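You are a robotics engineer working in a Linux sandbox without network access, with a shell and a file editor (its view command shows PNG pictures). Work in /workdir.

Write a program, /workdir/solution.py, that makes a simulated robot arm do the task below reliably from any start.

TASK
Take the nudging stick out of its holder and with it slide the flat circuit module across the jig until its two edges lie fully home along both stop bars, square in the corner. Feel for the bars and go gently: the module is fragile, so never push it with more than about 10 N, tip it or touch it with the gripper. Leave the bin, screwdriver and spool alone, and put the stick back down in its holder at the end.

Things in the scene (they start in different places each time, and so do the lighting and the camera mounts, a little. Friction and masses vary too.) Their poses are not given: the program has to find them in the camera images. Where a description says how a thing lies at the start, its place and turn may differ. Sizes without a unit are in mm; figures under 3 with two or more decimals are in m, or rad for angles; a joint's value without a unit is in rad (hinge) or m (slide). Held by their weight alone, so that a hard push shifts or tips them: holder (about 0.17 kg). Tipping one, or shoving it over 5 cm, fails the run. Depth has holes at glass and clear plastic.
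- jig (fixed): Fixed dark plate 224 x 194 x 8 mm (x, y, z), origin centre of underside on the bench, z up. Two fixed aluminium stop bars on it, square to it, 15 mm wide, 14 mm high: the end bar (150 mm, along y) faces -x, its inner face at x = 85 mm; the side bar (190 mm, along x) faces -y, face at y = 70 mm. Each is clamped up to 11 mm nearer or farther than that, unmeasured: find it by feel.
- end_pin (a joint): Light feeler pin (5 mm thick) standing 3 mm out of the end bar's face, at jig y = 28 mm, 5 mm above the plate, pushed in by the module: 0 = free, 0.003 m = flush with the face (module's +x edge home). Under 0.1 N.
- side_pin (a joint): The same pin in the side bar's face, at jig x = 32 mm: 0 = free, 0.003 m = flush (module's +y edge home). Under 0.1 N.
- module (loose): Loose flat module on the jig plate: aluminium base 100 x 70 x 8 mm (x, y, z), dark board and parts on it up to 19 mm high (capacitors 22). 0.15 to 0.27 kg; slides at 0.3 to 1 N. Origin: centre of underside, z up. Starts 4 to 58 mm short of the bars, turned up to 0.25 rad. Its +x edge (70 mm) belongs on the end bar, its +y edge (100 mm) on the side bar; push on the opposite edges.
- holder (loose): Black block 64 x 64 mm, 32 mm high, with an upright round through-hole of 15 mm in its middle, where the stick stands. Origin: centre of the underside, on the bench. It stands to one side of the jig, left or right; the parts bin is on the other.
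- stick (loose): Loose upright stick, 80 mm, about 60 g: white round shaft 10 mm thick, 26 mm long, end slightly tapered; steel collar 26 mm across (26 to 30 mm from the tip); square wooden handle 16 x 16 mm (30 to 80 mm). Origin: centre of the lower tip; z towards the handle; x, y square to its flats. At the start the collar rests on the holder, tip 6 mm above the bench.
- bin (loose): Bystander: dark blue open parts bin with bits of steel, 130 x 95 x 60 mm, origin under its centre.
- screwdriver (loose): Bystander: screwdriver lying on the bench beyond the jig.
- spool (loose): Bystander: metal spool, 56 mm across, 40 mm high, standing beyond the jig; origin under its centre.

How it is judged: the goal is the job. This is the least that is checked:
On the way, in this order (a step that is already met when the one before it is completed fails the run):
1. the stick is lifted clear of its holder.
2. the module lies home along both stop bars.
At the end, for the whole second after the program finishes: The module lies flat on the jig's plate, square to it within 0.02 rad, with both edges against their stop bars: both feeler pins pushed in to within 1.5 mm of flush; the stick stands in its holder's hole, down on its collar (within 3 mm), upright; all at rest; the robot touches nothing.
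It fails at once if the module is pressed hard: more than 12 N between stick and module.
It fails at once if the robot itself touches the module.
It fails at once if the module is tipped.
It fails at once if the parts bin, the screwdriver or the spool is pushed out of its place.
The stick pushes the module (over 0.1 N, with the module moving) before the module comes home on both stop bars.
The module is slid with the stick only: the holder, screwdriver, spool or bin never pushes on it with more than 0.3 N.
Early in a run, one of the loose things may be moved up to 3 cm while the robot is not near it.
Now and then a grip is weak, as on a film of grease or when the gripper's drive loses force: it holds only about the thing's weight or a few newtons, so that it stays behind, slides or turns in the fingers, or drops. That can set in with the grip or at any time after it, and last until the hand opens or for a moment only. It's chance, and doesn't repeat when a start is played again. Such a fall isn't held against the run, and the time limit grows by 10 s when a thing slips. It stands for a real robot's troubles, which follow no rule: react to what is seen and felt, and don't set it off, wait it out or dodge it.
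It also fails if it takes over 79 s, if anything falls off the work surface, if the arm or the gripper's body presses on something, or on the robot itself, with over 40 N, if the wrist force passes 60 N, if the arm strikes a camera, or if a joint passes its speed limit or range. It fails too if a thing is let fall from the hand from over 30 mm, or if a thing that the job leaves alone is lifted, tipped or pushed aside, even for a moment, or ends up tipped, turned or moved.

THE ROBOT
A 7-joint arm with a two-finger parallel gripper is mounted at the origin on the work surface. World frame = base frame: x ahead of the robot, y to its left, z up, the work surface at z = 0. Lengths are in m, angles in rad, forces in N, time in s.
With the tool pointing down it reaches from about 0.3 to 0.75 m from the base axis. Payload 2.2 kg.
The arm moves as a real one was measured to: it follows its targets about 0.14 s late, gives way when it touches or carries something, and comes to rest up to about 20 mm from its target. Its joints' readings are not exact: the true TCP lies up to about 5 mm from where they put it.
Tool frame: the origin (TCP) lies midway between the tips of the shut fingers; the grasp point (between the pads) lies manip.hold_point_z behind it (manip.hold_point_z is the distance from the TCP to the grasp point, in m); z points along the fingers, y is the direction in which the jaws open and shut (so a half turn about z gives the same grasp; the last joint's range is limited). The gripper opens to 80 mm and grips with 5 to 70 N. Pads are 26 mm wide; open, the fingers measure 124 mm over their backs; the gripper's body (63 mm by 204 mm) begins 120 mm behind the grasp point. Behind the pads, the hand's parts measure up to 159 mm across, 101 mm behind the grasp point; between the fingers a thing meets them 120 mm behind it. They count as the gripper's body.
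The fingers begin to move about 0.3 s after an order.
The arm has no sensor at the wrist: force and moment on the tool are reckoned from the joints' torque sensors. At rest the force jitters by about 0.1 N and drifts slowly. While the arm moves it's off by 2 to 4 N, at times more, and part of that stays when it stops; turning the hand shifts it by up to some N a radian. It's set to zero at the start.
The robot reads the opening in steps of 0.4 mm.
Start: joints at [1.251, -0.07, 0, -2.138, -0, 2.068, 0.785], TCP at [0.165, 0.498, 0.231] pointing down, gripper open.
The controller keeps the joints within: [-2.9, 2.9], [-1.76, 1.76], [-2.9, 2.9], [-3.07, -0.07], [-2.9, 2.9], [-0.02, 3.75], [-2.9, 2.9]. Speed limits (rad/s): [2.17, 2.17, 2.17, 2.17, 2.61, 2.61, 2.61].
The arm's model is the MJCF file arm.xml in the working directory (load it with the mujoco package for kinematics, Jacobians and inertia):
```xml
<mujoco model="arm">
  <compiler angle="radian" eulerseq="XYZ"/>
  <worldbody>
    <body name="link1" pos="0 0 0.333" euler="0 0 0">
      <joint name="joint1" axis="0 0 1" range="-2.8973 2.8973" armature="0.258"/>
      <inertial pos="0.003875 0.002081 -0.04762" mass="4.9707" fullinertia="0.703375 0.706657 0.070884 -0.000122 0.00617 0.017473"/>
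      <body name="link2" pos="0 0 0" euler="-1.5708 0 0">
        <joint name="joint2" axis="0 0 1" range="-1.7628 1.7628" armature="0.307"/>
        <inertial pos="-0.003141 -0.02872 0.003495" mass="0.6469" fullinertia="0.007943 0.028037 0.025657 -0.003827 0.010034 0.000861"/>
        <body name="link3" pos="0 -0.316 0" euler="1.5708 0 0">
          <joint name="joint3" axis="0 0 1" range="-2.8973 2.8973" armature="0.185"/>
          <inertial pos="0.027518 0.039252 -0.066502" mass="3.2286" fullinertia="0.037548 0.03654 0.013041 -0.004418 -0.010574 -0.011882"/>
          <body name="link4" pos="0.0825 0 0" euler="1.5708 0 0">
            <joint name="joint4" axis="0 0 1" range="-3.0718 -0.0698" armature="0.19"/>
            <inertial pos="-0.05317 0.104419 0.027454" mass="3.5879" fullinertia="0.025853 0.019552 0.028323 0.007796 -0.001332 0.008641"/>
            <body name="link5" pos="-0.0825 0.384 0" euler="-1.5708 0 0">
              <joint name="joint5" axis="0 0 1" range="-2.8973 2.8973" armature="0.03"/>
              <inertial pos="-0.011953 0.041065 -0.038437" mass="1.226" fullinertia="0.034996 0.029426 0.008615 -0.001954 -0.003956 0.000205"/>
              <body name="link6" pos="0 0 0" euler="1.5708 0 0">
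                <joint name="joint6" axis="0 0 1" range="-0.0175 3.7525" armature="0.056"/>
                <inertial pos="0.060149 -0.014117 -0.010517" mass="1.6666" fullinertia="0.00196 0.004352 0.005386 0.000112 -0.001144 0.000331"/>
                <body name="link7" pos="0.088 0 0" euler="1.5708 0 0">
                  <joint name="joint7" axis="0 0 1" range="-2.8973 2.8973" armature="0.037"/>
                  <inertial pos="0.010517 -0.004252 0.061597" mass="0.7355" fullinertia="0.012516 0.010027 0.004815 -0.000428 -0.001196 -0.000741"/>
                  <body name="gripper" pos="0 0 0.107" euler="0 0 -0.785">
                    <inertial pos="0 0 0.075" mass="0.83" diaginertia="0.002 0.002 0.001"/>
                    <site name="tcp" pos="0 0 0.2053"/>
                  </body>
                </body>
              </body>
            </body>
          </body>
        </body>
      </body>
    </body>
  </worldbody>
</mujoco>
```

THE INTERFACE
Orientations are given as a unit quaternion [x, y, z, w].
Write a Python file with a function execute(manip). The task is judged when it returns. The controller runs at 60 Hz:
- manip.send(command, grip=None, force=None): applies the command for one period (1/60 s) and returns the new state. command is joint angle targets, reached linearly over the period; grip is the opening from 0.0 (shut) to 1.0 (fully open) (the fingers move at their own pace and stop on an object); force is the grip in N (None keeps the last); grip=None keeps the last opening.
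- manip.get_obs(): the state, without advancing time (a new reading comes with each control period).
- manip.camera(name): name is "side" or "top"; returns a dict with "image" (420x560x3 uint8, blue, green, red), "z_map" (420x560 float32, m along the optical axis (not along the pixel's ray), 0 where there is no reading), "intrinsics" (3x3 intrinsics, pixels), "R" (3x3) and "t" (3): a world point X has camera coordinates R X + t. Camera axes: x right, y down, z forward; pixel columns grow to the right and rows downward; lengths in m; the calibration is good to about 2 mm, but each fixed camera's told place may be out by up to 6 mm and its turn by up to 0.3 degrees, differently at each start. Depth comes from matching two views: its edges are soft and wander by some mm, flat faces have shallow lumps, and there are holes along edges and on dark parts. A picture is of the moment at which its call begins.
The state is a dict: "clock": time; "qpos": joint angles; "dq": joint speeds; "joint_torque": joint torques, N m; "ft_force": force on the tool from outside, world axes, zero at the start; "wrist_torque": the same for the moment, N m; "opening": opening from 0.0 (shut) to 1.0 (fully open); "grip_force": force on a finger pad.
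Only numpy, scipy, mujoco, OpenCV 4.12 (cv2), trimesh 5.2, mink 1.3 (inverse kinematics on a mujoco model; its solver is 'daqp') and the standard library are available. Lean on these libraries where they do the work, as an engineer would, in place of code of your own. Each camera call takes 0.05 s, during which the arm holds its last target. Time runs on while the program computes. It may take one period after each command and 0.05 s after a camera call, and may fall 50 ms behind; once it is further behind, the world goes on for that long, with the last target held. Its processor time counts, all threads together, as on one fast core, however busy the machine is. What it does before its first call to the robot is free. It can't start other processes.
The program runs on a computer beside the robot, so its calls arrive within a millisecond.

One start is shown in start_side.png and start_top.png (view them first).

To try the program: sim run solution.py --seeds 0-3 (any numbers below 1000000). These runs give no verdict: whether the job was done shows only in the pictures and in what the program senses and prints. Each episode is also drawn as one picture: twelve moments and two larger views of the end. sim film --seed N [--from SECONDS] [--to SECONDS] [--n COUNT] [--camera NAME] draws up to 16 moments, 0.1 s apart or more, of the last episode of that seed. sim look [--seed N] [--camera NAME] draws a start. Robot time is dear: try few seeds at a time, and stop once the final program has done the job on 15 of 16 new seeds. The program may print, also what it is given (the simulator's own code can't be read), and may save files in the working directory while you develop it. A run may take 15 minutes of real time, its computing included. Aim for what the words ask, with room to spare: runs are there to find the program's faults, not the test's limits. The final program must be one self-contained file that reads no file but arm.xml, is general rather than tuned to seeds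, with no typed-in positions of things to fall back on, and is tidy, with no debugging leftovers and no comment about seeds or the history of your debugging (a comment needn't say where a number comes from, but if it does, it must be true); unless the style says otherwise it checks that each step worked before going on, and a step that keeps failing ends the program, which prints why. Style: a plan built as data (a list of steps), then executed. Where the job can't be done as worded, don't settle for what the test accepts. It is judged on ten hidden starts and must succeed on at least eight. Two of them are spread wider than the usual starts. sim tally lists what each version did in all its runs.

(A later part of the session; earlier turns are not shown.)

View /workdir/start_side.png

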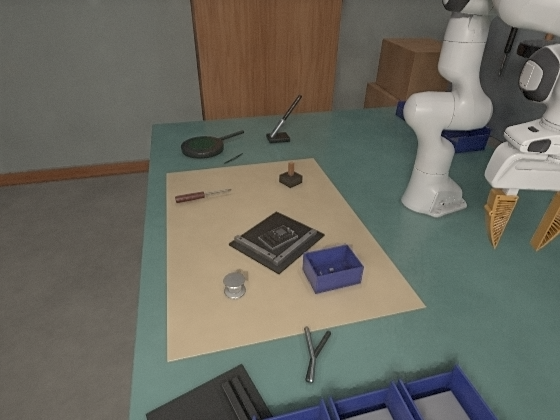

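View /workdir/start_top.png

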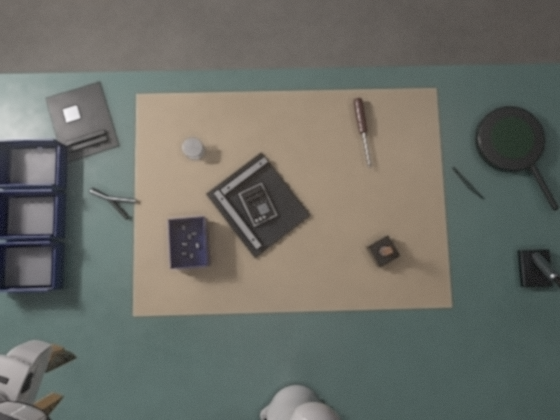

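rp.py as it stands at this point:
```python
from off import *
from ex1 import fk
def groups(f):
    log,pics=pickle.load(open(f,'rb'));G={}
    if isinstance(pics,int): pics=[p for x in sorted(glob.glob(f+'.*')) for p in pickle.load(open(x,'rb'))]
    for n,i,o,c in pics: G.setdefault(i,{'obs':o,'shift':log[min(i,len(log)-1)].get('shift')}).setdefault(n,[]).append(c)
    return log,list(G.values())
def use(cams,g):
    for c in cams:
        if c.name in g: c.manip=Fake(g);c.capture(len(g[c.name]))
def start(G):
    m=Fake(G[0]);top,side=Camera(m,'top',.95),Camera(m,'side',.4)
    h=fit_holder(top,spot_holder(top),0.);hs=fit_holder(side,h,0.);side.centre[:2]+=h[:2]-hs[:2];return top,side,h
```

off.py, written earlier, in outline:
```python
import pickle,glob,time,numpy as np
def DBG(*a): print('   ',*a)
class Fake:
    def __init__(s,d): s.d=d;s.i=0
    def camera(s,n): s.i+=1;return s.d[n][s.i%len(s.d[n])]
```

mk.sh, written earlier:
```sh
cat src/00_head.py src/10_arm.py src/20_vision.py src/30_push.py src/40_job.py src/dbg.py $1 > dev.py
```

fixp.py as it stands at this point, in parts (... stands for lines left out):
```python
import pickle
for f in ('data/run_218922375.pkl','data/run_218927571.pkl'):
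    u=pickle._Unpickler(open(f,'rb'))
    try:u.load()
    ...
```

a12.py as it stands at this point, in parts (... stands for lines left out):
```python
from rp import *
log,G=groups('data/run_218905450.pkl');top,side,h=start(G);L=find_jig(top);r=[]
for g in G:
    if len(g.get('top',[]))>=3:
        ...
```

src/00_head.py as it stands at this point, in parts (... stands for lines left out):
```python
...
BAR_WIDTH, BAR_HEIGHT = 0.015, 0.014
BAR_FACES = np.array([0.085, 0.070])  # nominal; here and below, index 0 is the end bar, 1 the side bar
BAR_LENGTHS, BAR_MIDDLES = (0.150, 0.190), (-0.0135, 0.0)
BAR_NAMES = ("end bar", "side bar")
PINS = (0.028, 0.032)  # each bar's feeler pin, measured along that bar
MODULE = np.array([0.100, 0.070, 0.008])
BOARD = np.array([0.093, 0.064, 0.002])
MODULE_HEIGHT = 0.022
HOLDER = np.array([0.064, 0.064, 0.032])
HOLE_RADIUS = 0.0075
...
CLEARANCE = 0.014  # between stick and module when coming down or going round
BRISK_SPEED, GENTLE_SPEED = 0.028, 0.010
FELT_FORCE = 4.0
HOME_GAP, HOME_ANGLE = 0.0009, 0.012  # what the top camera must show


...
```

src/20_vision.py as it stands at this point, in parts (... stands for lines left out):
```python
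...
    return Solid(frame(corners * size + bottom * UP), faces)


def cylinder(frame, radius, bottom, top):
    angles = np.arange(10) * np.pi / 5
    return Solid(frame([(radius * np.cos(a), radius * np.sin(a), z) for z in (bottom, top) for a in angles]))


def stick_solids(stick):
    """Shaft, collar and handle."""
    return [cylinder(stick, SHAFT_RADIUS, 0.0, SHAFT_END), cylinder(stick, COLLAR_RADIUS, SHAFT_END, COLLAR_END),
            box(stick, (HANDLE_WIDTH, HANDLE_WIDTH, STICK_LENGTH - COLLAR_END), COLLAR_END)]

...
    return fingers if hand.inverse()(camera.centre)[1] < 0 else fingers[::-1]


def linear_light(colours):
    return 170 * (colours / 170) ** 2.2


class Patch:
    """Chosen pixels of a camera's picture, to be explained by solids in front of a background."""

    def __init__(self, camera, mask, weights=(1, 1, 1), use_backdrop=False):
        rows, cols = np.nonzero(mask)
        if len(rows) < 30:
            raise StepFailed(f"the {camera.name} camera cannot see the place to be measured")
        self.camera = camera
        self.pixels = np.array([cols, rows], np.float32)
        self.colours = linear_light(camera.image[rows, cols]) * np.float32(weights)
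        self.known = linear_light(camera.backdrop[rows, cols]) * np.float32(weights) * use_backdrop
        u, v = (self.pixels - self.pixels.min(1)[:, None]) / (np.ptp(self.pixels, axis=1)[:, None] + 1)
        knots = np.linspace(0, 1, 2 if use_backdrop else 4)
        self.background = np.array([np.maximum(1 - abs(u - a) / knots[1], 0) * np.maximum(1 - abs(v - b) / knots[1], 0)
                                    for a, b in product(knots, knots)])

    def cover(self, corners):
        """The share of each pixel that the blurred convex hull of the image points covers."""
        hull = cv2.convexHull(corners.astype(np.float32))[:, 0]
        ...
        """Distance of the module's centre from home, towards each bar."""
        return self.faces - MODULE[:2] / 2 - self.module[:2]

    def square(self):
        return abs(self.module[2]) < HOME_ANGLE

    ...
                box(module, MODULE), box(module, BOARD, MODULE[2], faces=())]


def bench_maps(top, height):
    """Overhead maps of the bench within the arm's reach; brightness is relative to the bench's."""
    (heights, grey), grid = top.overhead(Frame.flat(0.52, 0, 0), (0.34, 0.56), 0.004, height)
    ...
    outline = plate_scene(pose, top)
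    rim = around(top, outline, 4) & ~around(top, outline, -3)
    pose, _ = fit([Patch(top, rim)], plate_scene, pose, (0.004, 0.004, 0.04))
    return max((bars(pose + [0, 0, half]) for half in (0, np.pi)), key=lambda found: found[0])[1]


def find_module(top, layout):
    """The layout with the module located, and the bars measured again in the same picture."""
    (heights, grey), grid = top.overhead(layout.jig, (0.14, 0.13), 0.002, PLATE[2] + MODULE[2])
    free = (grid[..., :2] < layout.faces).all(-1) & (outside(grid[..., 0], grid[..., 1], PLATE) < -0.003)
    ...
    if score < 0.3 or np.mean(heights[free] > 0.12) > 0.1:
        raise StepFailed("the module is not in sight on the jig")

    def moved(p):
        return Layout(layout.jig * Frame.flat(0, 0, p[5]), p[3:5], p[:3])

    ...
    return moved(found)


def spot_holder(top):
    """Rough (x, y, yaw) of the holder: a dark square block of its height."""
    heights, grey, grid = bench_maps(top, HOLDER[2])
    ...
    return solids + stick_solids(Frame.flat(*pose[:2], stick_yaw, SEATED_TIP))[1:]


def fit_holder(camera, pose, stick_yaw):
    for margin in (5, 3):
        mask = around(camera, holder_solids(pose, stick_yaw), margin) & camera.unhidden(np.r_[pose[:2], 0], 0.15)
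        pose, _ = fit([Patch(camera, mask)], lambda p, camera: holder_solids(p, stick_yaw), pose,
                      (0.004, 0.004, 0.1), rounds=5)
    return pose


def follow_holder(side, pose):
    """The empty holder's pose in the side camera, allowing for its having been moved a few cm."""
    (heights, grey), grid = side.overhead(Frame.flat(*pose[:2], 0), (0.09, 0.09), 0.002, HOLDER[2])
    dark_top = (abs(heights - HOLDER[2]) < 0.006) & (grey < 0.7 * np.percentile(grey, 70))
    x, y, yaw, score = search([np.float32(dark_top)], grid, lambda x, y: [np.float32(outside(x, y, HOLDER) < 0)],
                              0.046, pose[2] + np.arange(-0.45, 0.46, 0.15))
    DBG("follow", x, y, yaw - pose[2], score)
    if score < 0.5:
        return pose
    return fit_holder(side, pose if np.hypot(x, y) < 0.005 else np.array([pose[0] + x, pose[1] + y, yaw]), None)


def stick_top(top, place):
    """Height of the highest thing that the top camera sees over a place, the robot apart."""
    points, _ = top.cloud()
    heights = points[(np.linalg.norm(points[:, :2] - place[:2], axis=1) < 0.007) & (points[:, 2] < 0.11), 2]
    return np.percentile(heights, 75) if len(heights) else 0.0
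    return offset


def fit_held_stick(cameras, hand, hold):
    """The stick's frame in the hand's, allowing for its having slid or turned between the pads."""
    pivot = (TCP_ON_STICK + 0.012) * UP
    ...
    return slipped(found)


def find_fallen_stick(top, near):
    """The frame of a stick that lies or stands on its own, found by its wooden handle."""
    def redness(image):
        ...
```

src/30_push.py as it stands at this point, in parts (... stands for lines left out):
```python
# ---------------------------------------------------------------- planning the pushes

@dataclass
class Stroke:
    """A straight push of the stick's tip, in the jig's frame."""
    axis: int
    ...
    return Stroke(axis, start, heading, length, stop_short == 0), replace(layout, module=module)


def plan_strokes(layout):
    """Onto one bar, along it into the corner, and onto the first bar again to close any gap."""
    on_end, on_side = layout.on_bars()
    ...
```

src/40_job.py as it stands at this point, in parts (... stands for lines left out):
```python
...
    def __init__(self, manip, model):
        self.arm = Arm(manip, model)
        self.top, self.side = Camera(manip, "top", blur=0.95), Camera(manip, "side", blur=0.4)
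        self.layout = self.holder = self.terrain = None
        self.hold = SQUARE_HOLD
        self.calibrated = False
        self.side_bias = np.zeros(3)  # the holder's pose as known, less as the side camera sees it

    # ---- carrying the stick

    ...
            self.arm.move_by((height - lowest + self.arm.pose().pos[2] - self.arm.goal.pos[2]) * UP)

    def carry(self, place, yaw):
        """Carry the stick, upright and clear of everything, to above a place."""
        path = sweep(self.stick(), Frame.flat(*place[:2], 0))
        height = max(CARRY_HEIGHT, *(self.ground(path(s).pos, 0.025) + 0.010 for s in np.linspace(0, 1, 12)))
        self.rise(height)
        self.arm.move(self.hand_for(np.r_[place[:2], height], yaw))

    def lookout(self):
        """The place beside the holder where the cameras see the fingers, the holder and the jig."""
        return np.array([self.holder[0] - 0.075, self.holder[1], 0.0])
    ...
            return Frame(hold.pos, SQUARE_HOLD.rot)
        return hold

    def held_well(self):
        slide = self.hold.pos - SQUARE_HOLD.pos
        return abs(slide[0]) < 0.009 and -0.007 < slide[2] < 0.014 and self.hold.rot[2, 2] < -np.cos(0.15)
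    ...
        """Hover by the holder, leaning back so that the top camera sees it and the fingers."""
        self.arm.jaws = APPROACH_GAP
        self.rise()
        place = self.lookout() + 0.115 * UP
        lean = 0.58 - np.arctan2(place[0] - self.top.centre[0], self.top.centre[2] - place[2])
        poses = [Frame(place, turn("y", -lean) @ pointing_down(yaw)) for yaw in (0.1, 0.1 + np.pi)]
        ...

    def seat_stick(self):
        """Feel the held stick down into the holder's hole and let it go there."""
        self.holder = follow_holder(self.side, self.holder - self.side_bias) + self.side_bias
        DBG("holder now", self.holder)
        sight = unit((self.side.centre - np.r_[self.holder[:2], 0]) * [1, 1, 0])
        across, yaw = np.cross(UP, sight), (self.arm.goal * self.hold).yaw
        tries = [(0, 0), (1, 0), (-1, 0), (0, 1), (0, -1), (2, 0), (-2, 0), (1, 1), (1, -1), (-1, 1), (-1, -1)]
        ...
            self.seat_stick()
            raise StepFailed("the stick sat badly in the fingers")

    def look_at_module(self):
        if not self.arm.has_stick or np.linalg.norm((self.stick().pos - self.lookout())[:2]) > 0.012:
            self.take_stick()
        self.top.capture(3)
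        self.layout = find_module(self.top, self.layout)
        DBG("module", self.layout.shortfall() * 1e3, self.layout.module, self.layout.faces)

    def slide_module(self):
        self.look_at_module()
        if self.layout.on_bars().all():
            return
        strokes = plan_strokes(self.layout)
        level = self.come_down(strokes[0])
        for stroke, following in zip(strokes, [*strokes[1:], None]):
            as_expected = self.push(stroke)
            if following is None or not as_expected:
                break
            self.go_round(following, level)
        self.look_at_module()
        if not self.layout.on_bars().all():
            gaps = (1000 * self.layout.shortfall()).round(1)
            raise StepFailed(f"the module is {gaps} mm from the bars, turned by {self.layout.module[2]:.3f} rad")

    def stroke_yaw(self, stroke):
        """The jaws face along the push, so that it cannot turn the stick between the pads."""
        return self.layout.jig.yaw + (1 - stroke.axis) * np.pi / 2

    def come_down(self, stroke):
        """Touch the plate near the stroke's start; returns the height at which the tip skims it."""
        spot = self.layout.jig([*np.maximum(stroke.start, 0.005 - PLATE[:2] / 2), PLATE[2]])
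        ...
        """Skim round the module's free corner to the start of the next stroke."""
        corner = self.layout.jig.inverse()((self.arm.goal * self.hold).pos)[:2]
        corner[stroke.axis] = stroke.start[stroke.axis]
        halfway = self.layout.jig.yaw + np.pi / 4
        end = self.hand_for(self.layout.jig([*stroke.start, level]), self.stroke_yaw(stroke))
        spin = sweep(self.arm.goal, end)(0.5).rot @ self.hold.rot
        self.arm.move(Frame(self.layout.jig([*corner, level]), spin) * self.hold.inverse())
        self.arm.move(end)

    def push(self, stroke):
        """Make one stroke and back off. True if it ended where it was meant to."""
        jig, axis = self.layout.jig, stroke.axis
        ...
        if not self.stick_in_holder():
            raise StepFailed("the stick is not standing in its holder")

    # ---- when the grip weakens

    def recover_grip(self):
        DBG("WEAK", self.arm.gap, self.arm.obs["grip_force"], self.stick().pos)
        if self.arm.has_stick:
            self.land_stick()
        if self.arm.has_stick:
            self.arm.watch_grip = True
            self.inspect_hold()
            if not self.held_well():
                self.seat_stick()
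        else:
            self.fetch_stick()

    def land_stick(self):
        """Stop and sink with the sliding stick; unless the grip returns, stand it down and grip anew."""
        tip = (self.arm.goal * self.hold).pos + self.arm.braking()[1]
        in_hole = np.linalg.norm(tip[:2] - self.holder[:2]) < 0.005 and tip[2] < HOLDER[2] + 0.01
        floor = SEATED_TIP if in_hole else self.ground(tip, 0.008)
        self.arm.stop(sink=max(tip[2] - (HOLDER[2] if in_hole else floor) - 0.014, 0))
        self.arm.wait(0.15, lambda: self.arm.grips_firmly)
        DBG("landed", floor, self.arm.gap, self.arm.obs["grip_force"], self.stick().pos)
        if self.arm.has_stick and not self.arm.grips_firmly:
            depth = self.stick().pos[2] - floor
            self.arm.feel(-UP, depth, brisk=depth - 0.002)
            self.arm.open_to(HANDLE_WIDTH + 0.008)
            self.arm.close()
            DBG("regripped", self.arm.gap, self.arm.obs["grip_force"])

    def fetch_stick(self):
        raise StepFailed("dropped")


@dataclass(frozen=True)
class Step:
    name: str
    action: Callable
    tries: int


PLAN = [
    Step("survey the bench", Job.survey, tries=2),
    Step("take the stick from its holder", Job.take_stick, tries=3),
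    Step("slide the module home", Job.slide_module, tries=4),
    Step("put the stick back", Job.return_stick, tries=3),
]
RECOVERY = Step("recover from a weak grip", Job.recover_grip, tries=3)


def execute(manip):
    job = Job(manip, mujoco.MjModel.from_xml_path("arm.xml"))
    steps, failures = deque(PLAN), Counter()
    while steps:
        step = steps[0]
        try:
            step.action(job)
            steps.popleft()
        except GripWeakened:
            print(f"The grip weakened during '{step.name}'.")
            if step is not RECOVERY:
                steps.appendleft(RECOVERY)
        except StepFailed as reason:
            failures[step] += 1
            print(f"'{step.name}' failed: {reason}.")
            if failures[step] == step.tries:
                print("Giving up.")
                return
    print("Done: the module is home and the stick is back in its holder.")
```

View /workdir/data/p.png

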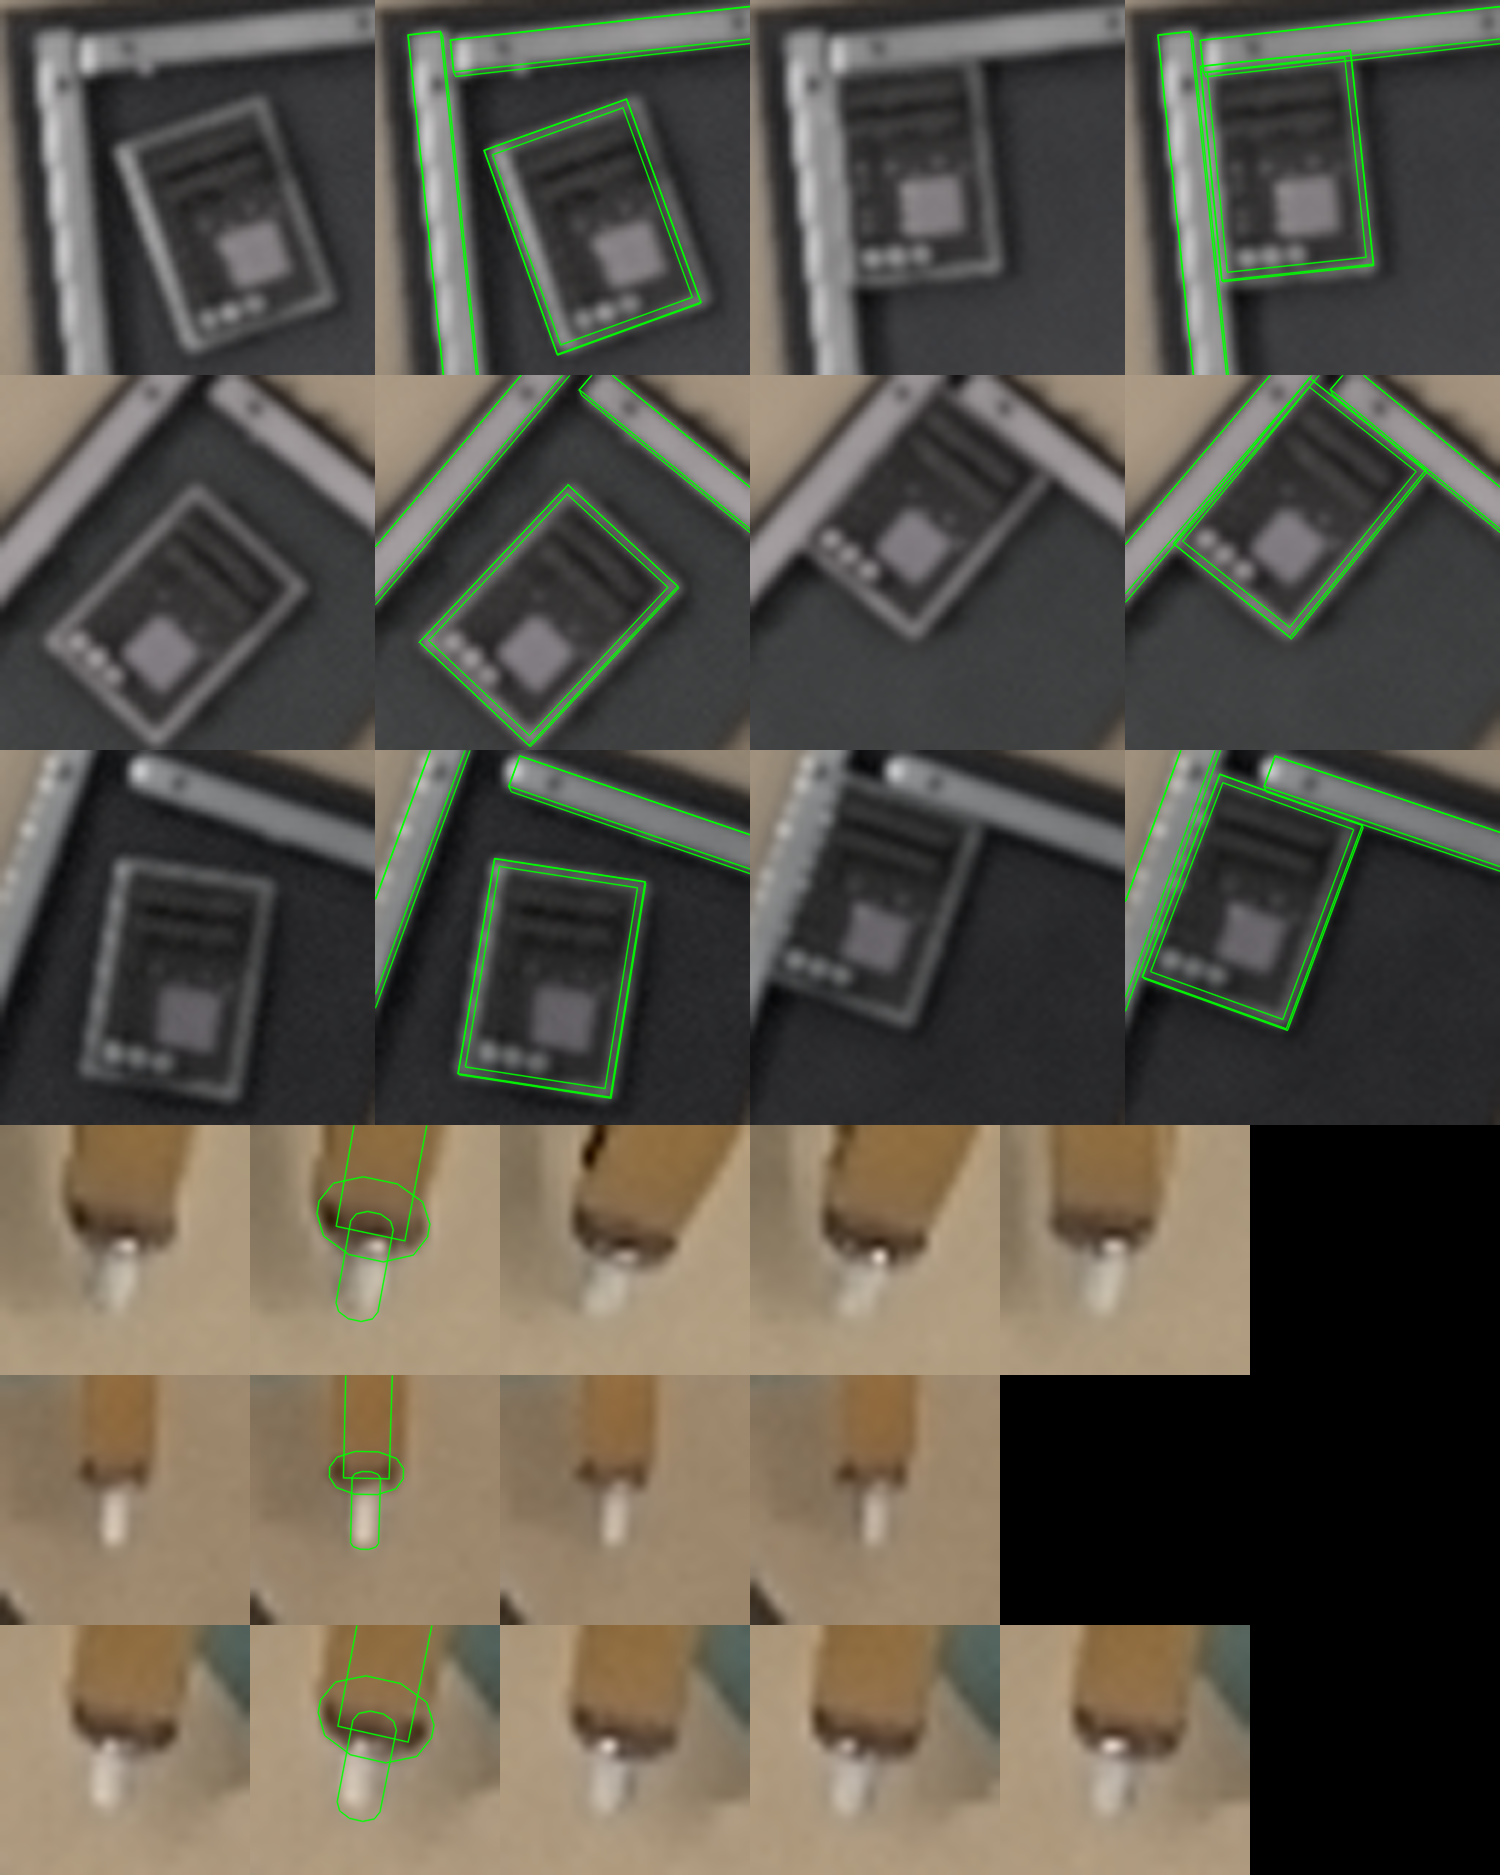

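```bash
cd /workdir; cat > a14.py <<'E'
from rp import *
import off
off.DBG=lambda *a:0
D=[]
for f in ('data/run_218922375.pkl','data/run_218905450.pkl','data/run_218927571.pkl'):
    log,G=groups(f);top,side,h=start(G);D.append((top,[g for g in G if len(g.get('top',[]))>=3]))
def rims(M,w):
    out=[]
    for a in (0,1):
        for s in (1,-1):
            c=np.zeros(2);c[a]=s*(MODULE[a]-w)/2;sz=MODULE*[1,1,0];sz[a]=w
            out.append(box(M*Frame.flat(*c,0),sz,0,()))
    return out
for gam,w in ((2.2,.004),(1,.004),(.5,.004),(1,.003),(1,.005)):
  off.linear_light=lambda c:120*(c/120)**gam;print(gam,w)
  for top,G in D:
    use([top],G[0]);L0=find_jig(top);out=[]
    def bars(L): return [Solid(s.vertices[4:]) for s in L.solids()[:2]]
    def mv(p): return Layout(L0.jig*Frame.flat(0,0,p[2]),p[:2],np.zeros(3))
    g=np.r_[L0.faces,0]
    for it in range(2):
        mask=around(top,bars(mv(g)),2)&around(top,[box(L0.jig,PLATE-[.0,.0,0])],-2)&~around(top,[box(L0.jig*Frame.flat(.085,.07,0),(.06,.06,.02))],0)
        g,e=fit([Patch(top,mask)],lambda p,c:bars(mv(p)),g,(.003,.003,.01))
    L=mv(g)
    for gg in G:
        use([top],gg);m=find_module(top,L).module
        def sc(p,c):
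            M=L.jig*Frame.flat(*p,.016);return [box(M,MODULE*[1,1,0],0,())]+rims(M,w)+bars(L)
        for it in range(2):
            M=L.jig*Frame.flat(*m,.016)
            mask=around(top,rims(M,w),2)&~around(top,[box(M,(.088,.054,0))],0)&~around(top,[box(M*Frame.flat(-.04,.01,0),(.012,.04,.012))],0)&~around(top,bars(L),2)
            m,e=fit([Patch(top,mask)],sc,m,(.003,.003,.05))
        out.append(np.r_[replace(L,module=m).shortfall()*1e3,m[2]*100].round(1))
    print('  ',(g*1e3).round(1),*out)
E
OMP_NUM_THREADS=1 python a14.py
```

```text
2.2 0.004
   [75.6 65.6  1.6] [28.8 20.  24. ] [28.5 20.5 23.3] [-1.   2.7 -1.4] [-1.   2.7 -1.3] [-1.5  2.6 -1.5]
   [85.9 71.5 -2.5] [38.1 31.9 -6.5] [38.1 31.9 -6.5] [-0.4  0.4 -1.7] [-0.9  0.3 -1.3]
   [75.2 86.2 -1.8] [26.1 37.9 17.6] [26.2 37.9 17.6] [-0.1 -0.1 -0.9] [-0.8 -0.  -0.9] [-0.9 -0.1 -0.9]
1 0.004
   [75.8 66.1 -0.7] [27.1 28.6 23.4] [27.  28.6 23.4] [-0.7  2.9 -1.1] [-0.7  2.9 -1. ] [-0.6  2.8 -0.9]
   [85.6 71.3 -0.1] [37.9 31.5 -6.7] [37.9 31.5 -6.7] [-0.1  0.2 -1.1] [-0.6  0.3 -1. ]
   [75.6 84.1 -1.8] [26.1 36.3 17.6] [26.1 36.4 17.6] [ 0.1 -1.1 -0.8] [-0.5 -1.3 -0.8] [-0.7 -1.3 -1. ]
0.5 0.004
   [75.8 66.2 -1.1] [26.9 28.6 23.7] [26.9 28.6 23.7] [-0.5  3.1 -1.3] [-0.6  2.9 -1. ] [-0.5  2.9 -0.8]
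   [85.3 71.   2.5] [37.7 31.2 -6.9] [37.7 31.2 -6.9] [-0.1  0.1 -1.1] [-0.7  0.  -1.1]
   [75.8 82.8 -2.8] [26.2 35.5 17.6] [26.2 35.5 17.5] [ 0.3 -1.8 -0.8] [-0.2 -2.  -0.7] [-0.3 -2.  -0.8]
1 0.003
   [75.8 66.1 -0.7] [27.2 28.8 23.2] [27.1 28.8 23.3] [-1.   2.4 -1.1] [-1.   2.5 -1. ] [-1.   2.4 -0.9]
   [85.6 71.3 -0.1] [37.7 31.5 -6.6] [37.7 31.5 -6.6] [-0.5 -0.1 -1.1] [-1.4 -0.2 -1.2]
   [75.6 84.1 -1.8] [26.2 36.6 17.4] [26.2 36.6 17.4] [ 0.1 -1.7 -1.1] [-0.8 -1.6 -0.8] [-0.8 -1.7 -0.9]
1 0.005
   [75.8 66.1 -0.7] [27.2 28.3 23.8] [27.2 28.3 23.9] [-0.8  3.2 -1.5] [-0.9  3.2 -1.4] [-0.7  3.2 -1.3]
   [85.6 71.3 -0.1] [37.9 31.5 -6.7] [37.9 31.5 -6.7] [ 0.4  0.6 -1.3] [-0.2  0.5 -1.1]
   [75.6 84.1 -1.8] [26.  36.2 17.4] [26.  36.2 17.4] [ 0.2 -0.9 -0.9] [-0.4 -0.9 -0.9] [-0.4 -1.  -1. ]
```

```bash
cd /workdir; python - <<'E'
import re
def cut(s,a,b,new): 
    i=s.index(a);j=s.index(b,i) if b else len(s);return s[:i]+new+s[j:]
s=open('src/00_head.py').read()
s=s.replace("HOME_GAP, HOME_ANGLE = 0.0009, 0.012  # what the top camera must show","SAME_STOP = 0.0006  # two pushes that stop this close together found the same stop\nSEEN_GAP, SEEN_ANGLE = 0.0045, 0.05  # beyond these the top camera can tell that the module is not home")
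s=s.replace("BOARD = np.array([0.093, 0.064, 0.002])\nMODULE_HEIGHT = 0.022","MODULE_RIM, MODULE_HEIGHT = 0.004, 0.022").replace('BAR_NAMES = ("end bar", "side bar")\n','')
open('src/00_head.py','w').write(s)

s=open('src/20_vision.py').read()
s=cut(s,"def cylinder","def stick_solids",'''def sheet(frame, size):
    """A level rectangle."""
    return Solid(frame([(x * size[0], y * size[1], 0) for x, y in product((-0.5, 0.5), repeat=2)]))


def cylinder(frame, radius, bottom, top, faceted=False):
    angles = np.arange(12) * np.pi / 6
    facets = [[i, (i + 2) % 12, (i + 2) % 12 + 12, i + 12] for i in range(0, 12, 2)] if faceted else ()
    return Solid(frame([(radius * np.cos(a), radius * np.sin(a), z) for z in (bottom, top) for a in angles]), facets)


''')
s=s.replace("[cylinder(stick, SHAFT_RADIUS, 0.0, SHAFT_END), cylinder","[cylinder(stick, SHAFT_RADIUS, 0.0, SHAFT_END, faceted=True),\n            cylinder")
s=cut(s,"def linear_light","class Patch","")
s=cut(s,'    """Chosen pixels','        u, v =','''    """Chosen pixels of a camera's picture, to be explained by solids in front of a background.

    The background is a smooth shading, added to the camera's first picture if use_backdrop is set.
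    Gamma 2.2 undoes the camera's curve, so that blur does not shift edges; 1 gives glints less say.
    """

    def __init__(self, camera, mask, weights=(1, 1, 1), use_backdrop=False, gamma=2.2):
        rows, cols = np.nonzero(mask)
        if len(rows) < 30:
            raise StepFailed(f"the {camera.name} camera cannot see the place to be measured")
        self.camera = camera
        self.pixels = np.array([cols, rows], np.float32)
        self.colours, known = (170 * (image[rows, cols] / 170) ** gamma * np.float32(weights)
                               for image in (camera.image, camera.backdrop))
        self.known = known * use_backdrop
''')
s=cut(s,"    def square(self)","def bench_maps",'''    def seems_home(self):
        return self.shortfall().max() < SEEN_GAP and abs(self.module[2]) < SEEN_ANGLE

    def bar_tops(self):
        end, side = self.faces + BAR_WIDTH / 2
        bars = (end, BAR_MIDDLES[0], np.pi / 2), (BAR_MIDDLES[1], side, 0)
        return [sheet(self.jig * Frame.flat(*bar, PLATE[2] + BAR_HEIGHT), (length, BAR_WIDTH))
                for bar, length in zip(bars, BAR_LENGTHS)]

    def module_top(self):
        """The top of the module's base, and the four bright strips of it that the board leaves bare."""
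        top = self.jig * Frame.flat(*self.module, PLATE[2] + MODULE[2])
        x, y = (MODULE[:2] - MODULE_RIM) / 2
        return [sheet(top, MODULE),
                *(sheet(top * Frame.flat(sign * x, 0, 0), (MODULE_RIM, MODULE[1])) for sign in (1, -1)),
                *(sheet(top * Frame.flat(0, sign * y, 0), (MODULE[0], MODULE_RIM)) for sign in (1, -1))]


''')
s=s.replace('''    return max((bars(pose + [0, 0, half]) for half in (0, np.pi)), key=lambda found: found[0])[1]
''','''    layout = max((bars(pose + [0, 0, half]) for half in (0, np.pi)), key=lambda found: found[0])[1]
    mask = around(top, layout.bar_tops(), 2) & around(top, plate_scene(pose, top), -2)
    faces, _ = fit([Patch(top, mask, gamma=1)], lambda p, camera: replace(layout, faces=p).bar_tops(),
                   layout.faces, (0.003, 0.003))
    DBG("bars", layout.faces, faces)
    return replace(layout, faces=(faces + layout.faces) / 2)
''')
s=s.replace('''"""The layout with the module located, and the bars measured again in the same picture."""''','''"""The layout with the module located."""''')
s=cut(s,"    def moved(p):","def spot_holder",'''    bars, pose = layout.bar_tops(), np.array(pose)
    usable = ~around(top, bars, 2) & top.unhidden(layout.jig.pos, 0.1)
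    for _ in range(2):
        frame = layout.jig * Frame.flat(*pose, PLATE[2] + MODULE[2])
        parts = [sheet(frame, (0.088, 0.054)), box(frame * Frame.flat(-0.04, 0.01, 0), (0.012, 0.04, 0.012))]
        mask = around(top, [sheet(frame, MODULE)], 2) & ~around(top, parts, 0) & usable
        pose, _ = fit([Patch(top, mask, gamma=1)], lambda p, camera: replace(layout, module=p).module_top() + bars,
                      pose, (0.003, 0.003, 0.05), rounds=5)
    return replace(layout, module=pose)


''')
s=s.replace("def fit_holder(camera, pose, stick_yaw):","def fit_holder(camera, pose, stick_yaw, usable=True):").replace("""        pose, _ = fit([Patch(camera, mask)], lambda p, camera: holder_solids(p, stick_yaw), pose,
""","""        pose, _ = fit([Patch(camera, mask & usable)], lambda p, camera: holder_solids(p, stick_yaw), pose,
""")
s=s.replace("def follow_holder(side, pose):","def follow_holder(side, pose, in_front):")
s=cut(s,'    DBG("follow"',"def stick_top",'''    DBG("follow", x, y, yaw - pose[2], score)
    if score < 0.4:
        raise StepFailed("the holder is not in sight")
    if np.hypot(x, y) > 0.012:
        pose = np.array([pose[0] + x, pose[1] + y, yaw])
    return fit_holder(side, pose, None, ~around(side, in_front, 2))


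''')
s=cut(s,"def fit_held_stick","def find_fallen",'''def fit_held_stick(cameras, hand, hold, holder):
    """The stick's frame in the hand's, allowing for its having slid or turned between the pads.

    The stick is shown above the holder, against whose black top the white shaft stands out.
    """
    pivot = (TCP_ON_STICK + 0.012) * UP
    behind = holder_solids(holder, None)

    def slipped(p):
        rot = hold.rot.T @ turn("y", p[2]) @ hold.rot
        return (hold * Frame(pivot - rot @ pivot + p[1] * UP, rot)).shifted(
            p[0] * np.cross([0, 1, 0], hold.rot[:, 2]) + [0, p[3], 0])

    def scene(p, camera):
        far, near = finger_solids(hand.shifted(p[4:]), HANDLE_WIDTH, camera)
        return [*behind, far, *stick_solids(hand * slipped(p)), near]

    def patches(guesses, margin):
        sticks = [stick_solids(hand * slipped(p)) for p in guesses]
        return [Patch(camera, camera.unhidden(hand.pos, 0.1) & around(
            camera, [solid for stick in sticks for solid in (stick[1:] if camera.name == "top" else stick[:2])],
            margin), BLUE_FIRST) for camera in cameras]

    guesses = [np.array([0, slide, angle, 0, 0, 0, 0])
               for slide in np.arange(-0.021, 0.022, 0.007) for angle in np.arange(-0.4, 0.41, 0.2)]
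    wide = patches(guesses, 1)
    guess = min(guesses, key=lambda p: sum(np.sum(patch.residual(scene(p, patch.camera)) ** 2) for patch in wide))
    across = 0.003 if len(cameras) > 1 else 1e-5
    found, error = fit(patches([guess], 4), scene, guess, (0.004, 0.005, 0.08, across, 0.002, 0.002, 0.002))
    DBG("held", guess[1:3], found * [1e3, 1e3, 1, 1e3, 1e3, 1e3, 1e3], slipped(found).pos * 1e3, error)
    return slipped(found)


''')
open('src/20_vision.py','w').write(s)

s=open('src/30_push.py').read()
s=cut(s,"def plan_strokes",None,'''def plan_strokes(layout, last_axis):
    """Onto one bar, along it into the corner, and then onto each bar in turn."""
    order = []
    if last_axis is not None and covers_pin(layout, 1 - last_axis):
        first = 1 - last_axis
    elif covers_pin(layout, 1):
        first = 1
    elif covers_pin(layout, 0):
        first = 0
    else:
        first, order = 1, [(0, 0.018)]
    strokes = []
    for axis, stop_short in order + [((first + i) % 2, 0) for i in range(MOST_STOPS)]:
        stroke, layout = plan_stroke(layout, axis, stop_short)
        strokes.append(stroke)
    return strokes


def felt_home(stops):
    """Whether the (axis, place) of the stops felt so far show the module to be home.

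    The first push on each bar may wedge it slightly askew, so each is pushed at least twice,
    and on until a push gains nothing on the one before it.
    """
    if len(stops) < 4:
        return False
    return len(stops) >= MOST_STOPS or abs(stops[-1][1] - stops[-3][1]) < SAME_STOP


''').replace("@dataclass\nclass Stroke","MOST_STOPS = 6\n\n\n@dataclass\nclass Stroke")
open('src/30_push.py','w').write(s)

s=open('src/40_job.py').read()
s=s.replace("""        self.calibrated = False
        self.side_bias = np.zeros(3)  # the holder's pose as known, less as the side camera sees it
""","""        self.stops = []  # (axis, place of the stick's tip) for each time the module was felt on a bar
""")
s=cut(s,"    def lookout(self)","    def held_well",'''    def showing_place(self):
        """Over the holder, on the side camera's side of the hole."""
        hole = np.r_[self.holder[:2], 0]
        return hole + 0.018 * unit((self.side.centre - hole) * [1, 1, 0]) + CARRY_HEIGHT * UP

    def showing_stick(self):
        return self.arm.has_stick and np.linalg.norm(self.stick().pos - self.showing_place()) < 0.008

    def hand_leans(self):
        return self.hold.rot[2, 2] > -np.cos(0.3)

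    def inspect_hold(self):
        """Show the stick over the holder; measure how it is held and where the holder is now."""
        for _ in range(3):
            place = self.showing_place()
            along_jaws = bearing(self.side.centre - place) - np.pi / 2
            self.carry(place, None if self.hand_leans() else along_jaws)
            self.arm.settle()
            cameras = [self.side, self.top] if self.hand_leans() else [self.side]
            for camera in cameras:
                camera.capture(2)
            hand = self.arm.pose()
            in_front = stick_solids(hand * self.hold) + finger_solids(hand, HANDLE_WIDTH, self.side)
            seen = follow_holder(self.side, self.holder, in_front)
            DBG("holder moved", (seen - self.holder) * 1e3)
            if np.linalg.norm((seen - self.holder)[:2]) > 0.001:
                self.holder = seen
            self.hold = fit_held_stick(cameras, hand, self.hold, self.holder)
            if Rotation.from_matrix(self.hold.rot @ SQUARE_HOLD.rot.T).magnitude() < 0.12:
                self.hold = Frame(self.hold.pos, SQUARE_HOLD.rot)
            if self.showing_stick():
                return

''')
s=s.replace('''        self.arm.move(self.hand_for(np.r_[place[:2], height], yaw))
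''','''        if yaw is None:
            self.arm.move(self.leaning_hand(np.r_[place[:2], height]))
        else:
            self.arm.move(self.hand_for(np.r_[place[:2], height], yaw))

    def leaning_hand(self, tip):
        """The quickest pose for a slanting hand that has the stick upright and in the side camera's sight."""
        wrist = bearing(self.hold.inverse().rot @ -UP)
        away = bearing(tip - self.side.centre)
        poses = [Frame.flat(*tip[:2], away + swing - wrist, tip[2]) * self.hold.inverse()
                 for swing in (-1.3, -0.8, -0.3, 0.3, 0.8, 1.3)]
        return min(poses, key=self.arm.duration)
''')
s=s.replace('''"""Carry the stick, upright and clear of everything, to above a place."""''','''"""Carry the stick, upright and clear of everything, to above a place; yaw None suits a slanting hand."""''')
s=s.replace("place = self.lookout() + 0.115 * UP","place = np.array([self.holder[0] - 0.075, self.holder[1], 0.115])")
s=s.replace('''        self.holder = follow_holder(self.side, self.holder - self.side_bias) + self.side_bias
        DBG("holder now", self.holder)
''','')
s=cut(s,"    def look_at_module","    def stroke_yaw",'''    def look_at_module(self):
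        if not self.showing_stick():
            self.take_stick()
        self.top.capture(3)
        self.layout = find_module(self.top, self.layout)
        DBG("module", self.layout.shortfall() * 1e3, self.layout.module, self.layout.faces)

    def slide_module(self):
        if not felt_home(self.stops):
            self.look_at_module()
            if not self.layout.seems_home():
                self.stops = [stop for stop in self.stops[-1:] if self.layout.gaps()[stop[0]] < SEEN_GAP]
            strokes = plan_strokes(self.layout, self.stops[-1][0] if self.stops else None)
            level, misses = self.come_down(strokes[0]), {}
            for stroke in strokes:
                if stroke is not strokes[0]:
                    self.go_round(stroke, level)
                self.push(stroke, misses)
                if felt_home(self.stops):
                    break
            DEV_PROBE(self, level)
        self.look_at_module()
        if not self.layout.seems_home():
            self.stops = []
            gaps = (1000 * self.layout.shortfall()).round(1)
            raise StepFailed(f"the module is {gaps} mm from the bars, turned by {self.layout.module[2]:.3f} rad")

''')
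s=s.replace("        halfway = self.layout.jig.yaw + np.pi / 4\n","")
s=cut(s,"    def push(self","    # ---- when the grip",'''    def push(self, stroke, misses):
        """Make one stroke and back off. misses: by how much short of the seen place each bar was felt."""
        jig, axis = self.layout.jig, stroke.axis
        heading = jig.rot @ [*stroke.heading, 0]

        def tip():
            return jig.inverse()(self.stick().pos)[:2]

        def remaining():
            return stroke.length - (tip() - stroke.start) @ stroke.heading

        self.arm.wait(0.1)
        if stroke.to_bar:
            gently = misses[axis] + 0.005 if axis in misses else 0.010
            stopped = self.arm.feel(heading, remaining() + 0.016, brisk=remaining() - gently)
        else:
            stopped = self.arm.feel(heading, remaining(), brisk=remaining() - 0.002)
        miss, place = remaining(), tip()[axis]
        DBG("stroke", axis, stopped, round(miss * 1e3, 2), jig.inverse()(self.stick().pos), self.arm.gap)
        if stopped and abs(miss) < 0.009:
            misses[axis] = miss
            self.stops.append((axis, place))
        lead = (self.arm.goal.pos - self.arm.pose().pos) @ heading
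        self.arm.move_by(-(lead + CLEARANCE) * jig.rot[:, axis])
        if stopped != stroke.to_bar or abs(miss) >= 0.009:
            raise StepFailed(f"a push ended {1000 * miss:.0f} mm short of where it should")

    def return_stick(self):
        if self.arm.has_stick:
            if not self.showing_stick():
                self.inspect_hold()
            self.seat_stick()
        self.look_at_holder()
        DBG("end", stick_top(self.top, self.holder))
        if not self.stick_in_holder():
            raise StepFailed("the stick is not standing in its holder")

''')
s=cut(s,"    def recover_grip","@dataclass(frozen",'''    def recover_grip(self):
        """Ends with the stick either well held or standing in its holder."""
        DBG("WEAK", self.arm.gap, self.arm.obs["grip_force"], self.stick().pos)
        self.stops = [(axis, np.nan) for axis, _ in self.stops] if not felt_home(self.stops) else self.stops
        if self.arm.has_stick and not self.arm.watch_grip:
            self.land_stick()
        if not self.arm.has_stick:
            self.fetch_stick()
        if self.arm.has_stick:
            self.arm.watch_grip = True
            self.inspect_hold()
            if not self.held_well():
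                self.seat_stick()

    def land_stick(self):
        """Stop and sink with the sliding stick; unless the grip returns, stand it down and grip anew."""
        tip = (self.arm.goal * self.hold).pos + self.arm.braking()[1]
        in_hole = np.linalg.norm(tip[:2] - self.holder[:2]) < 0.005
        floor = SEATED_TIP if in_hole else self.ground(tip, 0.008)
        self.arm.stop(sink=max(tip[2] - (HOLDER[2] if in_hole else floor) - 0.014, 0))
        self.arm.wait(0.15, lambda: self.arm.grips_firmly)
        DBG("landed", floor, self.arm.gap, self.arm.obs["grip_force"], self.stick().pos)
        if not self.arm.has_stick:
            return
        depth = self.stick().pos[2] - floor
        if self.arm.grips_firmly:
            # Until it has been looked at, take the stick to have slid down as far as it could.
            self.hold = self.hold * Frame.flat(0, 0, 0, -np.clip(depth, 0, 0.018))
        else:
            self.arm.feel(-UP, depth, brisk=depth - 0.002)
            self.arm.open_to(HANDLE_WIDTH + 0.008)
            self.arm.close()
            DBG("regripped", self.arm.gap, self.arm.obs["grip_force"])

    def fetch_stick(self):
        """Stand aside, find the stick that has left the fingers and, unless it is in its holder, grip it."""
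        last = self.stick()
        self.arm.watch_grip = False
        self.arm.stop()
        self.rise()
        self.arm.jaws, self.hold = APPROACH_GAP, SQUARE_HOLD
        if self.lost_at is None:
            self.lost_at = last
        aside = bearing(self.lost_at.pos) + 0.6
        self.arm.move(self.hand_for(np.array([0.42 * np.cos(aside), 0.42 * np.sin(aside), 0.11]), aside + 0.4))
        self.top.capture(3)
        if self.stick_in_holder():
            return
        self.layout = find_module(self.top, self.layout)
        stick = find_fallen_stick(self.top, self.lost_at.pos)
        if stick.rot[2, 2] > 0.9:
            self.grasp_standing(stick.pos, self.lost_at.yaw)
        else:
            self.grasp_lying(stick)
        self.lost_at = None

    def obstacles(self, place):
        """Points on the things round a place, the stick apart."""
        tree, heights = self.terrain
        near = tree.query_ball_point(place[:2], 0.25)
        points = [np.c_[tree.data[near], heights[near]]]
        module = self.layout.jig * Frame.flat(*self.layout.module, PLATE[2])
        for frame, size in ((module, [*MODULE[:2], MODULE_HEIGHT]), (Frame.flat(*self.holder), HOLDER)):
            lattice = np.mgrid[-0.5:0.5:30j, -0.5:0.5:24j, 0.3:1:4j].reshape(3, -1).T
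            points.append(frame(lattice * size))
        return np.vstack(points)

    def grasp_lying(self, stick):
        """Grip the handle with the hand slanting, so that it need not lie flat to stand the stick up."""
        obstacles = self.obstacles(stick.pos)
        obstacles = obstacles[obstacles[:, 2] > stick(0.06 * UP)[2] - 0.005]
        best, best_cost = None, np.inf
        for slant, flip in product((0.8, 0.55, 1.0), (0, np.pi)):
            level = Frame(stick.pos, pointing_down(bearing(stick.rot[:, 2])) @ turn("y", -slant) @ turn("z", flip))
            for lift, gap, along in product((0, 0.003, 0.006), (0.036, 0.025), (0.049, 0.060, 0.070)):
                hand = Frame(stick(along * UP) + lift * UP, level.rot)
                if not hand_touches(hand, gap, obstacles):
                    above = hand.shifted(0.05 * UP)
                    cost = self.arm.duration(above, hand) + 4 * abs(slant - 0.8) + 400 * lift - 60 * gap
                    if cost < best_cost:
                        best, best_cost = (above, hand, gap), cost
                    break
        if best is None:
            raise StepFailed("the fallen stick lies where the fingers cannot safely get at it")
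        above, hand, self.arm.jaws = best
        DBG("lying", stick.pos, stick.rot[:, 2], hand.pos, hand.rot[:, 2], best[2])
        self.arm.move(above)
        self.arm.move(hand.shifted(0.010 * UP))
        if self.arm.feel(-UP, 0.010, brisk=0.004):
            self.arm.move(self.arm.pose().shifted(0.001 * UP))
        self.hold = self.arm.pose().inverse() * stick
        self.hold.pos[1] = 0
        self.arm.close()
        DBG("gap", self.arm.gap)
        self.arm.move_by((0.105 - self.arm.goal.pos[2]) * UP)


def hand_touches(hand, gap, points):
    """Whether any of the points lies in the fingers, on their way to shut, or in the gripper's body."""
    x, y, z = hand.inverse()(points).T
    margin, behind = 0.002, -z
    thickness = np.interp(behind, FINGER_SECTIONS[:, 0], FINGER_SECTIONS[:, 2])
    fingers = (behind > -margin) & (abs(x) < 0.013 + margin) & (abs(y) < gap / 2 + thickness + margin)
    body = (behind > 0.115) & (abs(x) < 0.040) & (abs(y) < 0.110)
    return np.count_nonzero(fingers | body) > 1


''')
s=s.replace("self.layout = self.holder = self.terrain = None","self.layout = self.holder = self.terrain = self.lost_at = None")
open('src/40_job.py','w').write(s)
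E
cat >> src/dbg.py <<'E'
def DEV_PROBE(job,level): pass
E
cat > src/probe.py <<'E'
def DEV_PROBE(j,level):
    "development only: touch the bars themselves, to learn the true gaps"
    a=j.arm;jig=j.layout.jig;stop=dict(j.stops);here=jig.inverse()(j.stick().pos)[:2]
    corner=np.array([stop[0],stop[1]])-.014
    for ax in (1,0):
        yaw=jig.yaw+(1-ax)*np.pi/2;p=corner.copy();p[1-ax]-=.004
        a.move(j.hand_for(jig([*p,level]),(a.goal*j.hold).yaw));p[ax]=stop[ax]+MODULE[ax]-.012
        a.move(j.hand_for(jig([*p,level]),yaw));a.wait(.2);a.feel(jig.rot[:,ax],.025)
        DBG('TRUE GAP',ax,(jig.inverse()(j.stick().pos)[ax]-stop[ax]-MODULE[ax])*1e3)
        p[ax]=corner[ax];a.move(j.hand_for(jig([*p,level]),yaw))
E
sh mk.sh src/probe.py; rm data/run_218205180.pkl data/run_218210997.pkl; sim run dev.py --seeds 3,5 
```

```text
seed 3: ran (43.9 s, 1.65 s of it while the program computed)
  peaks (forces smoothed over 0.04 s; joint_speed as a share of its limit): {'wrist_N': 5.01, 'joint_speed': 0.76}
  printed:
      0.0 bars [0.0745 0.0635] [0.0755 0.0652]
      0.0 holder 1.3146806
      0.0 survey [0.46  0.332 1.4  ] [0.5065 0.0396 0.    ] 0.1315281108805132 [0.075  0.0644] [-0.0014  0.0021  0.2329]
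      3.6 holder 1.2901783
      3.6 stick yaw -0.2919788858533958 [ 0.1417  1.0817 -0.1901 -0.1119]
      3.6 holder [0.4583 0.3328 1.3705] [-0.0015  0.0048 -0.0075] 0.08427966432415285
      3.6 hand [-0.0428 -1.9312  0.4776] 8.015790818717285
      7.3 gap 0.0139527950310559
      8.5 follow 0.002 0.004 0.0 0.79921645
      8.5 holder moved [-0.0485 -0.1485 -8.8709]
      8.5 held [-0.  0.] [-0.2107  1.8976  0.0023 -0.0007  1.2954 -1.1019  0.6238] [ 0.322  -0.0007 34.1023] 10.704271334424801
      8.5 module [26.4916 27.4093] [-0.0015  0.0019  0.2322] [0.075  0.0644]
      11.7 felt 2.0 4.0 17.4 26.0
      11.7 plate 0.0018887138181979124
      14.6 felt 2.4 4.1 46.6 60.3
      14.6 stroke 1 True 0.38 [-0.0089 -0.011   0.0118] 0.0139527950310559
      19.2 felt 5.0 3.8 39.1 46.9
      19.2 stroke 0 True -2.57 [-0.0275  0.0208  0.0113] 0.0139527950310559
      22.3 felt 2.8 4.1 16.9 30.5
      22.3 stroke 1 True 0.22 [ 0.0139 -0.0109  0.012 ] 0.0139527950310559
      25.6 felt 4.2 4.1 21.2 30.0
      25.6 stroke 0 True -2.47 [-0.0276  0.0187  0.011 ] 0.0139527950310559
      29.3 felt 2.6 4.2 14.3 25.0
      29.3 TRUE GAP 1 -0.562172387776505
      33.5 felt 3.2 4.1 15.7 25.0
      33.5 TRUE GAP 0 -0.016827322471463235
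      36.0 follow 0.002 0.006 0.0 0.7864838
      36.0 holder moved [-0.0578 -0.1676 -8.5876]
      36.0 held [-0.  0.] [ 5.5752 -1.1102  0.1405 -0.0002  0.9773 -1.885   0.963 ] [ 1.4702 -0.001  34.7393] 18.348278692737033
      36.0 module [-1.4777  1.4354] [ 0.0265  0.0279 -0.0092] [0.075  0.0644]
      39.7 felt 2.2 4.4 18.6 29.0
      39.7 seat 0 0.0025483613675216267
      42.2 end 0.08420088221981203
    Done: the module is home and the stick is back in its holder.
    /workdir/data/run_219286460.pkl
seed 5: ran (48.13 s, 1.92 s of it while the program computed)
  peaks (forces smoothed over 0.04 s; joint_speed as a share of its limit): {'wrist_N': 5.3, 'joint_speed': 0.76}
  printed:
      0.0 bars [0.0755 0.0825] [0.0752 0.0846]
      0.0 holder 1.3868905
      0.0 survey [0.416 0.356 1.1  ] [0.5056 0.0914 0.    ] -0.3461212922203363 [0.0754 0.0836] [-0.0008  0.0134  0.1735]
      3.0 holder 1.3870181
      3.0 stick yaw 0.1736745182149917 [0.4449 0.8174 0.2728 0.7377]
      3.0 holder [0.4158 0.3557 1.1165] [-0.0004  0.0002  0.019 ] 0.08421286478575407
      3.0 hand [ 1.4158 -1.585   1.1844] 8.110756461931
      6.5 gap 0.0139527950310559
      7.3 follow 0.002 0.006 0.0 0.78957725
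      7.3 holder moved [-0.2126 -0.187  19.0062]
      7.3 held [-0.  0.] [ 1.1314  2.7795  0.0273  0.0001  0.2912 -1.4651  1.4583] [ 0.1771  0.0001 33.2027] 9.904195784346088
      7.3 module [26.1575 35.35  ] [-0.0008  0.0132  0.1707] [0.0754 0.0836]
    The grip weakened during 'slide the module home'.
      9.6 WEAK 0.0139527950310559 22.341890037059784 [0.481  0.0549 0.0202]
      9.7 landed 0.008545695164886569 0.013237267080745341 40.00465953115054 [0.4809 0.0549 0.0174]
      11.6 follow 0.002 0.006 0.0 0.8279253
      11.6 holder moved [-0.1411 -0.1452 18.8976]
      11.6 held [0.007 0.   ] [ 1.3782  5.228   0.027  -0.0004  0.1205 -1.752   1.1902] [ 0.0942 -0.0003 36.7892] 11.615060031638247
      11.6 module [26.115  35.2339] [-0.0008  0.0133  0.1729] [0.0754 0.0836]
      14.7 felt 2.4 4.1 16.9 26.0
      14.7 plate 0.0027914187553583422
      18.5 felt 3.0 4.0 61.1 67.4
      18.5 stroke 1 True -6.14 [-0.0099  0.0147  0.0124] 0.013237267080745341
      23.2 felt 3.9 4.0 41.2 49.1
      23.2 stroke 0 True -3.72 [-0.0259  0.04    0.0121] 0.013237267080745341
      26.7 felt 3.6 4.0 24.5 30.1
      26.7 stroke 1 True -6.48 [0.0152 0.015  0.0125] 0.013237267080745341
      29.9 felt 2.6 4.1 20.5 30.0
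      29.9 stroke 0 True -3.46 [-0.0262  0.0379  0.0122] 0.013237267080745341
      33.7 felt 2.8 4.1 14.3 25.0
      33.7 TRUE GAP 1 -0.8953129613264998
      37.9 felt 4.1 4.2 17.0 25.0
      37.9 TRUE GAP 0 0.3670694167283439
      40.2 follow 0.002 0.006 0.0 0.77581125
      40.2 holder moved [-0.2118 -0.1838 18.6103]
      40.2 held [-0.  0.] [ 2.289  -0.5305  0.038  -0.0007  0.3099 -1.6288  1.4529] [-0.3704 -0.001  37.2851] 8.031503801182833
      40.2 module [-0.7654 -2.3064] [ 0.0261  0.0509 -0.0127] [0.0754 0.0836]
      43.8 felt 1.9 4.0 19.3 29.7
      43.8 seat 0 0.0023098667803084054
      46.5 end 0.08397664827925089
    Done: the module is home and the stick is back in its holder.
    /workdir/data/run_219292546.pkl
seed 3 drawn, picture: /workdir/pics/film_12_3.png
seed 5 drawn, picture: /workdir/pics/film_12_5.png
2 run
```

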